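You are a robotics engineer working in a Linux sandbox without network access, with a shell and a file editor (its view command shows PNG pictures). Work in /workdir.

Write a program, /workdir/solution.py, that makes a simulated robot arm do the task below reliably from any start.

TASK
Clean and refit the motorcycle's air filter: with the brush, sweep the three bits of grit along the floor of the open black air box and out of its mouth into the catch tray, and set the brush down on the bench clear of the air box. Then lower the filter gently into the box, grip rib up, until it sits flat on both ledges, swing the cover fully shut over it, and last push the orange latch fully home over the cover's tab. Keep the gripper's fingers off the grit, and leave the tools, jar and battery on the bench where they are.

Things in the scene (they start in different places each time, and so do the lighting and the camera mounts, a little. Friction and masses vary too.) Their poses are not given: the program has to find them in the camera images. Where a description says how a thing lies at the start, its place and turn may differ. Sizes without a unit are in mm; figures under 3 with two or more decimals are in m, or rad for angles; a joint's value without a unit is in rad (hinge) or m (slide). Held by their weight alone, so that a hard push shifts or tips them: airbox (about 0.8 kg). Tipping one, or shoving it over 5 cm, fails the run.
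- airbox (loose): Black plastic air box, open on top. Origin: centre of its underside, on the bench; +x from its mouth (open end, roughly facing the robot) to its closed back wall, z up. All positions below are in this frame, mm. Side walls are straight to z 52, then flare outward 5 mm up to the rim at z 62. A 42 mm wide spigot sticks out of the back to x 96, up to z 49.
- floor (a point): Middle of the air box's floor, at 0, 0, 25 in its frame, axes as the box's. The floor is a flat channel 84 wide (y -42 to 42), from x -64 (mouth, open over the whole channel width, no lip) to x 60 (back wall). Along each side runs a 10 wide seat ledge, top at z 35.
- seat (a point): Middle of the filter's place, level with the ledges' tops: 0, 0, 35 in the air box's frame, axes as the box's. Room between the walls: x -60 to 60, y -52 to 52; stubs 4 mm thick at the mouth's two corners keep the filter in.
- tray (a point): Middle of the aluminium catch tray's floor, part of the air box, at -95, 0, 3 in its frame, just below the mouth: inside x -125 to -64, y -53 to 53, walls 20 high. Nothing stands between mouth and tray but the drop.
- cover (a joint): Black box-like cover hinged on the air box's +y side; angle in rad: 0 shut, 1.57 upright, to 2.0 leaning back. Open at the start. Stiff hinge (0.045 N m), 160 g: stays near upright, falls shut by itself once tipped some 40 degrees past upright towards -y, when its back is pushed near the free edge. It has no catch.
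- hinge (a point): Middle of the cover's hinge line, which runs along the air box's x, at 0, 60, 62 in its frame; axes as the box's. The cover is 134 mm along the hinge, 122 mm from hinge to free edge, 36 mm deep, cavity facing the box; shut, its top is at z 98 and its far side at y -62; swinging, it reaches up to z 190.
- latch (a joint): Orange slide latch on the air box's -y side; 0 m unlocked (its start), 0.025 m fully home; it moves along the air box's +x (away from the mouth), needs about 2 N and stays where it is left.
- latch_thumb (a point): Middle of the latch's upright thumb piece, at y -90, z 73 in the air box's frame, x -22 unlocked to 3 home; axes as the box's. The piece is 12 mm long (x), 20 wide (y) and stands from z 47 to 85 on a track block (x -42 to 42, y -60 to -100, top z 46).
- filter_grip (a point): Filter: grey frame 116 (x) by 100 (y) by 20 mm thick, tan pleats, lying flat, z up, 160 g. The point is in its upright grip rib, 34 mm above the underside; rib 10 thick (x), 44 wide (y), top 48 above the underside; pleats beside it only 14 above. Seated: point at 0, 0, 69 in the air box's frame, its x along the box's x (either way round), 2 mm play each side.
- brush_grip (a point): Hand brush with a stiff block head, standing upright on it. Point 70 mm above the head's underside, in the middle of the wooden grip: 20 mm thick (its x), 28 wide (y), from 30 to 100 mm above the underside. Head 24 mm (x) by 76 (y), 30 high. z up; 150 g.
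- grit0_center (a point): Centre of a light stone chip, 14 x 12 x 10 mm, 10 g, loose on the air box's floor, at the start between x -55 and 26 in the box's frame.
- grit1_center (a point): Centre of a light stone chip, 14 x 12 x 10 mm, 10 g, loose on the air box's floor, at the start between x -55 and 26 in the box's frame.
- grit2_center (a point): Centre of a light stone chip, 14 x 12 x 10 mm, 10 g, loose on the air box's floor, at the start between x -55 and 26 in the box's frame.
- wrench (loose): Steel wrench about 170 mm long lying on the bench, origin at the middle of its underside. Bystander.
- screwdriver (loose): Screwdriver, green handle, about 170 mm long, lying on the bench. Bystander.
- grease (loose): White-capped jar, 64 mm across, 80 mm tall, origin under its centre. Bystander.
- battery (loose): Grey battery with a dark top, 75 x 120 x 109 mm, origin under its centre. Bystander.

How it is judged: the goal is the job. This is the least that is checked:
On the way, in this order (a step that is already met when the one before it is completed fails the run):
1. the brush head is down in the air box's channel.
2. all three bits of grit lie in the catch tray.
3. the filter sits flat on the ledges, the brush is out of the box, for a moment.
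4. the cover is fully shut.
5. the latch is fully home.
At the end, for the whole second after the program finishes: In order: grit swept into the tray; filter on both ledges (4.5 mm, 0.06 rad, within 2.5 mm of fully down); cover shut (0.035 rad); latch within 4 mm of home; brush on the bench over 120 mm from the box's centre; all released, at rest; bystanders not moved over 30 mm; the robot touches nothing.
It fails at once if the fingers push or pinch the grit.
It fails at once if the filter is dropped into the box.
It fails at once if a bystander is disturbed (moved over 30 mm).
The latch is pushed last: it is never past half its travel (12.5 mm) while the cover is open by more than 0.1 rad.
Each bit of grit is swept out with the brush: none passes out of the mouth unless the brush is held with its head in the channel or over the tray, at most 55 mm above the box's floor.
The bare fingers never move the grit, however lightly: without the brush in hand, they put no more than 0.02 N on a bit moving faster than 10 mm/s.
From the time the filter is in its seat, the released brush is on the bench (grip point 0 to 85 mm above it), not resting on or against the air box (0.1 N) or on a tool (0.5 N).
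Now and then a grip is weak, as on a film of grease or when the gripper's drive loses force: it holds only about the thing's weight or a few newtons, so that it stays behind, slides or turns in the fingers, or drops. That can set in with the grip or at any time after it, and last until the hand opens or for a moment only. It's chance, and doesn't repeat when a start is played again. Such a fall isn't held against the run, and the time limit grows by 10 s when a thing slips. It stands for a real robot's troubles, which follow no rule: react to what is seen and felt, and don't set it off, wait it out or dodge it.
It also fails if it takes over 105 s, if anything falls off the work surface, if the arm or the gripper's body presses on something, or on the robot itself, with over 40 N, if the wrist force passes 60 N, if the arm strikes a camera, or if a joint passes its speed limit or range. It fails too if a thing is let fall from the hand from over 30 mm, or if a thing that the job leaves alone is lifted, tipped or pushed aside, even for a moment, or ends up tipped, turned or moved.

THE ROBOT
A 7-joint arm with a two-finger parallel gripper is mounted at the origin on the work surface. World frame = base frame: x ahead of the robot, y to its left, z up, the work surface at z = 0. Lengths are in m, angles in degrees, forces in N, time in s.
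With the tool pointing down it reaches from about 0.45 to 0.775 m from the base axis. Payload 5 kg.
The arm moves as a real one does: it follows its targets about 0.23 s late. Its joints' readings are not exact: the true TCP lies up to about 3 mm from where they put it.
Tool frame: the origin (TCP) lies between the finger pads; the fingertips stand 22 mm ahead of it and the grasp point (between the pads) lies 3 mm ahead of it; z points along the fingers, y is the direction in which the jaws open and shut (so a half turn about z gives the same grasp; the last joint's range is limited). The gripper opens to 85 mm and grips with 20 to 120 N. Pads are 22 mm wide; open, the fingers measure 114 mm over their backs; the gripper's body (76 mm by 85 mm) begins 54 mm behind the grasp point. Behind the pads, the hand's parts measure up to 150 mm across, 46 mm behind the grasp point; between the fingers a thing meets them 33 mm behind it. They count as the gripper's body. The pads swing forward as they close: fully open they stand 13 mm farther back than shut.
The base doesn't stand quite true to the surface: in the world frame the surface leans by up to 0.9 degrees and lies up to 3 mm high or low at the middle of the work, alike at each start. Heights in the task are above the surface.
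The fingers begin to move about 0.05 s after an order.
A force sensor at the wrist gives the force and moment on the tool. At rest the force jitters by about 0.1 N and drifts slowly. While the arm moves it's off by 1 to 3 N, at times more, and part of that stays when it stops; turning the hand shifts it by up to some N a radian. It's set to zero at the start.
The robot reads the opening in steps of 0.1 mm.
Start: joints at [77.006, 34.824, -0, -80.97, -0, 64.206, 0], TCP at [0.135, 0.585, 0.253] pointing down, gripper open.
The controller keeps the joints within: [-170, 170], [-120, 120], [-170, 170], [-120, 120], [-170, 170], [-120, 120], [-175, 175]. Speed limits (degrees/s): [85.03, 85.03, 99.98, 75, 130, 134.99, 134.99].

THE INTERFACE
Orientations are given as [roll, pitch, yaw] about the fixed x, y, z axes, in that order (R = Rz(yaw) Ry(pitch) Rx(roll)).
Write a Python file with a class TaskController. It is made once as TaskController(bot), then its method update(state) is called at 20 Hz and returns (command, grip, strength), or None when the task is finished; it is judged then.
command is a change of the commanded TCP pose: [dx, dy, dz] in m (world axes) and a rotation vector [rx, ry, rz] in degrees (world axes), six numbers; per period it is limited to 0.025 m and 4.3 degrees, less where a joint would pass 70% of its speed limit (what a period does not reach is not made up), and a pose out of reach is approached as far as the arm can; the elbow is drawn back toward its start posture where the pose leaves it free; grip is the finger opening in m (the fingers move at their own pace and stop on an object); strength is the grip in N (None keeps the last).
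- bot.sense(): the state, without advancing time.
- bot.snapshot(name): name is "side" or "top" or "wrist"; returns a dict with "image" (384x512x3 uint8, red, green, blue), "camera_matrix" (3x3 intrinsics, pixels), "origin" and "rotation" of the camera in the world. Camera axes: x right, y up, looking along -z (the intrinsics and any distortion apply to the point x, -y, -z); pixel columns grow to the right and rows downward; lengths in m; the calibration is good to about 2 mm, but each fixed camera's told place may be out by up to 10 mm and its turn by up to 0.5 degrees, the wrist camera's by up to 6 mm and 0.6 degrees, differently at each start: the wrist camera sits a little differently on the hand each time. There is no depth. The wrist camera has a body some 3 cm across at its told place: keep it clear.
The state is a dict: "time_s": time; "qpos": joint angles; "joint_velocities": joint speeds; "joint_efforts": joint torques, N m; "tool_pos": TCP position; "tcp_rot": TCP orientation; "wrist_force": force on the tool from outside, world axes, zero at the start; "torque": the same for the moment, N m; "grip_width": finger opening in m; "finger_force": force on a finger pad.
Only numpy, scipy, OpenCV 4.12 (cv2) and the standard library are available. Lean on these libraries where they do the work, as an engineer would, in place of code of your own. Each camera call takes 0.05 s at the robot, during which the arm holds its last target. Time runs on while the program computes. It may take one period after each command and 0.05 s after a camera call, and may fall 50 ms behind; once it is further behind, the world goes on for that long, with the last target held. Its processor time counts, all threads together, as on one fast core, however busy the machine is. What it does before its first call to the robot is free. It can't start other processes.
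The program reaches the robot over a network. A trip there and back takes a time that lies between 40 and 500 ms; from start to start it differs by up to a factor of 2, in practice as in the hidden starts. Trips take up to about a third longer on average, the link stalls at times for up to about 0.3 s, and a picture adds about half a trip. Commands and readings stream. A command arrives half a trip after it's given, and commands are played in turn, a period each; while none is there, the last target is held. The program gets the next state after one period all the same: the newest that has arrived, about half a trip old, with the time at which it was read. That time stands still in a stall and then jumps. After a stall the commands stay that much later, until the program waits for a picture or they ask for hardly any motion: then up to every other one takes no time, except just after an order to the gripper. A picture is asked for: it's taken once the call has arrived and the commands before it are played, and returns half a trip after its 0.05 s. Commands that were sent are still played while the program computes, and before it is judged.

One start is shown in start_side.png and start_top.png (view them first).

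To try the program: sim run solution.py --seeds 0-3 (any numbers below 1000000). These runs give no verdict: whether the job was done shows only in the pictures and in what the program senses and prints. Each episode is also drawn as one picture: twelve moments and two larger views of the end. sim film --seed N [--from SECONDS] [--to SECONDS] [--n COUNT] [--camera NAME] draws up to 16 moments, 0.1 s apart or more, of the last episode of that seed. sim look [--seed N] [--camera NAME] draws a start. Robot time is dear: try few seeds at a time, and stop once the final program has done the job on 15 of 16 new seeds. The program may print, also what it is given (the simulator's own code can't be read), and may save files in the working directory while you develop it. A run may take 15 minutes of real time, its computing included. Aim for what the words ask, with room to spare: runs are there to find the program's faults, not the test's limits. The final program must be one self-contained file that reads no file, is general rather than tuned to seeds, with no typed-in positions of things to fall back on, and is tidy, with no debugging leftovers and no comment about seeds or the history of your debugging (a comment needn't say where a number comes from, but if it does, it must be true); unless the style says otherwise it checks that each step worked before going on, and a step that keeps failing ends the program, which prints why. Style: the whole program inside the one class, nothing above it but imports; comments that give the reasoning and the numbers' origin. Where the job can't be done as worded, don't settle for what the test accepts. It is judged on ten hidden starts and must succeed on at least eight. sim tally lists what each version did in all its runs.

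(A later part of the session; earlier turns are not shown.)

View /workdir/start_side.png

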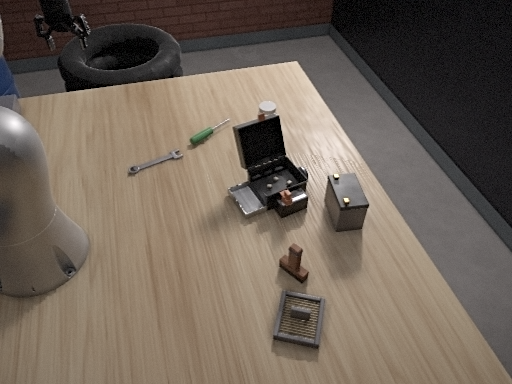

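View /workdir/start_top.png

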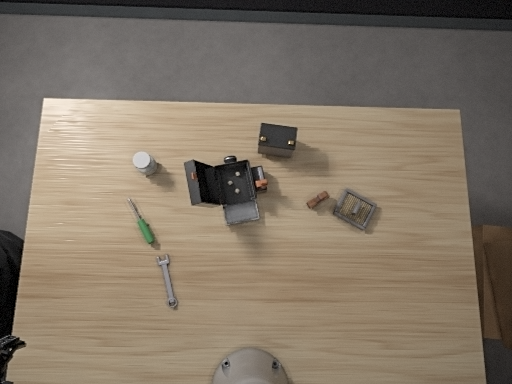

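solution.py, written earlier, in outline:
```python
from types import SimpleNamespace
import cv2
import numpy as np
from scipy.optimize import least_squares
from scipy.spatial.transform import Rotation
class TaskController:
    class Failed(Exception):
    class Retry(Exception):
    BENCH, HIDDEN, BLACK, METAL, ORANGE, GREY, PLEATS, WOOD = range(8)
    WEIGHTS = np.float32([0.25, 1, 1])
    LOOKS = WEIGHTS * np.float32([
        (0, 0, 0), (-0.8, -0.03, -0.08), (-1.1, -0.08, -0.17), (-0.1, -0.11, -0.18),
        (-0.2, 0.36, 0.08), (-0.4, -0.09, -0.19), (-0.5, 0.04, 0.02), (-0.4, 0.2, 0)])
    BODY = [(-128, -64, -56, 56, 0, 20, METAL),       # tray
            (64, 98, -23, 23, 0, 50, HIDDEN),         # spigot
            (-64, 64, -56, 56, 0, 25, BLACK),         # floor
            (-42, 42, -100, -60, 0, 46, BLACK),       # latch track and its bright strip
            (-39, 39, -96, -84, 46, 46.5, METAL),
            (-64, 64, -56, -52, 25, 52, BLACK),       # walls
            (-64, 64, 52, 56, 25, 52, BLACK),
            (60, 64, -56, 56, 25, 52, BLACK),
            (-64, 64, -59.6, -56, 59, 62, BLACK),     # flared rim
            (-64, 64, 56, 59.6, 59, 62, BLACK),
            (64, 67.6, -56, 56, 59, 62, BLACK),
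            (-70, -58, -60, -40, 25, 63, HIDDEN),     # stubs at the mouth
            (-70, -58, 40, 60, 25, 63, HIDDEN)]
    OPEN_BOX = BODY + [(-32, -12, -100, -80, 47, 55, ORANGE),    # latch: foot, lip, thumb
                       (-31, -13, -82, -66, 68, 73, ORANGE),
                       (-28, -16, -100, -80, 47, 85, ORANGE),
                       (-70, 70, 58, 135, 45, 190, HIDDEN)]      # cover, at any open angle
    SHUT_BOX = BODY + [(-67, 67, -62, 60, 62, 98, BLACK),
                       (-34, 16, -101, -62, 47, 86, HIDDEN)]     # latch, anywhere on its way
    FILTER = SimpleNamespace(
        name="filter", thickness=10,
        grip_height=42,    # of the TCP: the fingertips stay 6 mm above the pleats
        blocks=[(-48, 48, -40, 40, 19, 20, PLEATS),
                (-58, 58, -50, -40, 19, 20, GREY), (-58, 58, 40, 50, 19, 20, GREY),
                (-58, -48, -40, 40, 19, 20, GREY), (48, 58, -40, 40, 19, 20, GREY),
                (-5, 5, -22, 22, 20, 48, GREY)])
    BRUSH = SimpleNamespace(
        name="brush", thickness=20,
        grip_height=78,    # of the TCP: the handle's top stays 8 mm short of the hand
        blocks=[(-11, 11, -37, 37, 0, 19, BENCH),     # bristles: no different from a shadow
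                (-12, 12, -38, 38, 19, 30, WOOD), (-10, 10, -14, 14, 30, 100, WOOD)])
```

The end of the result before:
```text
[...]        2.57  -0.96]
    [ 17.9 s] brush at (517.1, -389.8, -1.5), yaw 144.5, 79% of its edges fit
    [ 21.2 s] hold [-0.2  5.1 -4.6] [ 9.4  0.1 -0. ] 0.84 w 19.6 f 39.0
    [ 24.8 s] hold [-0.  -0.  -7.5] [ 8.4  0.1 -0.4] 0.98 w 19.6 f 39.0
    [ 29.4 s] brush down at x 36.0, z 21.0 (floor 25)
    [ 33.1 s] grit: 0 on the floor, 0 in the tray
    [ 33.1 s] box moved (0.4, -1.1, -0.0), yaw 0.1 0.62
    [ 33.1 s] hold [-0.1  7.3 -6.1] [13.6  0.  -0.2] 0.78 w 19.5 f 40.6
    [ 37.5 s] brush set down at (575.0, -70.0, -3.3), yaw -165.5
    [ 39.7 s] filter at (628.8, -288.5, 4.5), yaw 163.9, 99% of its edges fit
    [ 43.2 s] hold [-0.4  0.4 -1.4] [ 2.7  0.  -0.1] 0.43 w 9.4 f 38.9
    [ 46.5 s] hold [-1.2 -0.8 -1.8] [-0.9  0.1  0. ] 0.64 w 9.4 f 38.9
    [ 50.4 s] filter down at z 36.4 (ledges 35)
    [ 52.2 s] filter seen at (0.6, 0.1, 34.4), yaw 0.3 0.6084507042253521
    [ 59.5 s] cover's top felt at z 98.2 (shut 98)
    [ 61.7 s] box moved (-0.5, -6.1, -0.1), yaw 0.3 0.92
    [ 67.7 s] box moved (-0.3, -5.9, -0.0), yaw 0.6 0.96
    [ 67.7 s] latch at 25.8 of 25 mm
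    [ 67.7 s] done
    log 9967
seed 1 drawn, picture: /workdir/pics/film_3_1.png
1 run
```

View /workdir/pics/film_3_1.png

```bash
cd /workdir; cat > tools.py <<'E'
import pickle,sys,time,cv2,numpy as np
from solution import *
np.set_printoptions(precision=2,suppress=True,linewidth=170)
def load(tag): return pickle.load(open(f'd/run{tag}.pkl','rb'))
class Bot:
    def __init__(s,r): s.r=r
    def sense(s): return s.r['state']
    def snapshot(s,n): return s.r['shot']
def ctl(r):
    c=TaskController(Bot(r)); c.box=r['box']; c.mount=r['mount']; c.in_hand=r['in_hand']; c.places=r['places']; c.camera_on_hand=r['coh']
    c.held={'brush':c.BRUSH,'filter':c.FILTER,None:None}[r['held']]
    return c,c.take(r['name'])
def tile(I,n,f='m.png'):
    I=list(I); I+=[np.zeros_like(I[0])]*(-len(I)%n)
    cv2.imwrite(f,np.vstack([np.hstack(I[i:i+n]) for i in range(0,len(I),n)]))
def overlay(r,c,v,B,T,reach=3,S=2):
    im=cv2.resize(r['shot']['image'][...,::-1],None,fx=S,fy=S,interpolation=cv2.INTER_CUBIC)
    e=c.find_edges(v,B,T,reach); p=c.project(v,c.apply(T,e.points)); m=c.misfit(e,T)
    for a,b in zip(p,p-m[:,None]*e.normals):
        cv2.circle(im,tuple(((a+.5)*S).astype(int)),2,(0,255,0),-1); cv2.circle(im,tuple(((b+.5)*S).astype(int)),1,(0,0,255),-1)
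    cv2.drawContours(im,[k*S for k in cv2.findContours(v.hand,0,2)[0]],-1,(255,128,0),1)
    return im
def plot(log,t0=0,t1=200,f='p.png'):
    L=[l for l in log if t0<=l[0]['time_s']<=t1]; t=np.array([l[0]['time_s'] for l in L])
    im=np.full((700,1800,3),255,np.uint8); X=lambda u:((u-t[0])/(t[-1]-t[0])*1790)
    for g in range(-10,31,5): cv2.line(im,(0,500-g*15),(1800,500-g*15),(220,220,220)); cv2.putText(im,str(g),(0,500-g*15),0,.4,(0,0,0))
    for g in range(int(t[0]),int(t[-1])+1,2): cv2.line(im,(int(X(g)),0),(int(X(g)),700),(220,220,220)); cv2.putText(im,str(g),(int(X(g)),695),0,.4,(0,0,0))
    for y,col in [([l[0]['wrist_force'][k]*15 for l in L],cc) for k,cc in enumerate([(0,0,255),(0,160,0),(255,0,0)])]+[([l[0]['tool_pos'][2]*1500 for l in L],(0,0,0)),([l[0]['grip_width']*1500-180 for l in L],(200,0,200))]:
        cv2.polylines(im,[np.c_[X(t),500-np.array(y)].astype(np.int32)],False,col)
    cv2.imwrite(f,im)
if __name__=='__main__':
    S,log=load(sys.argv[1]); a=int(sys.argv[2]) if len(sys.argv)>2 else 0
    tile([cv2.putText(r['shot']['image'][...,::-1].copy(),f"{i} t{r['state']['time_s']:.1f}",(5,15),0,.5,(0,0,255)) for i,r in enumerate(S)][a:a+16],4); plot(log)
E
python3 tools.py 9967
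```

View /workdir/m.png

View /workdir/p.png

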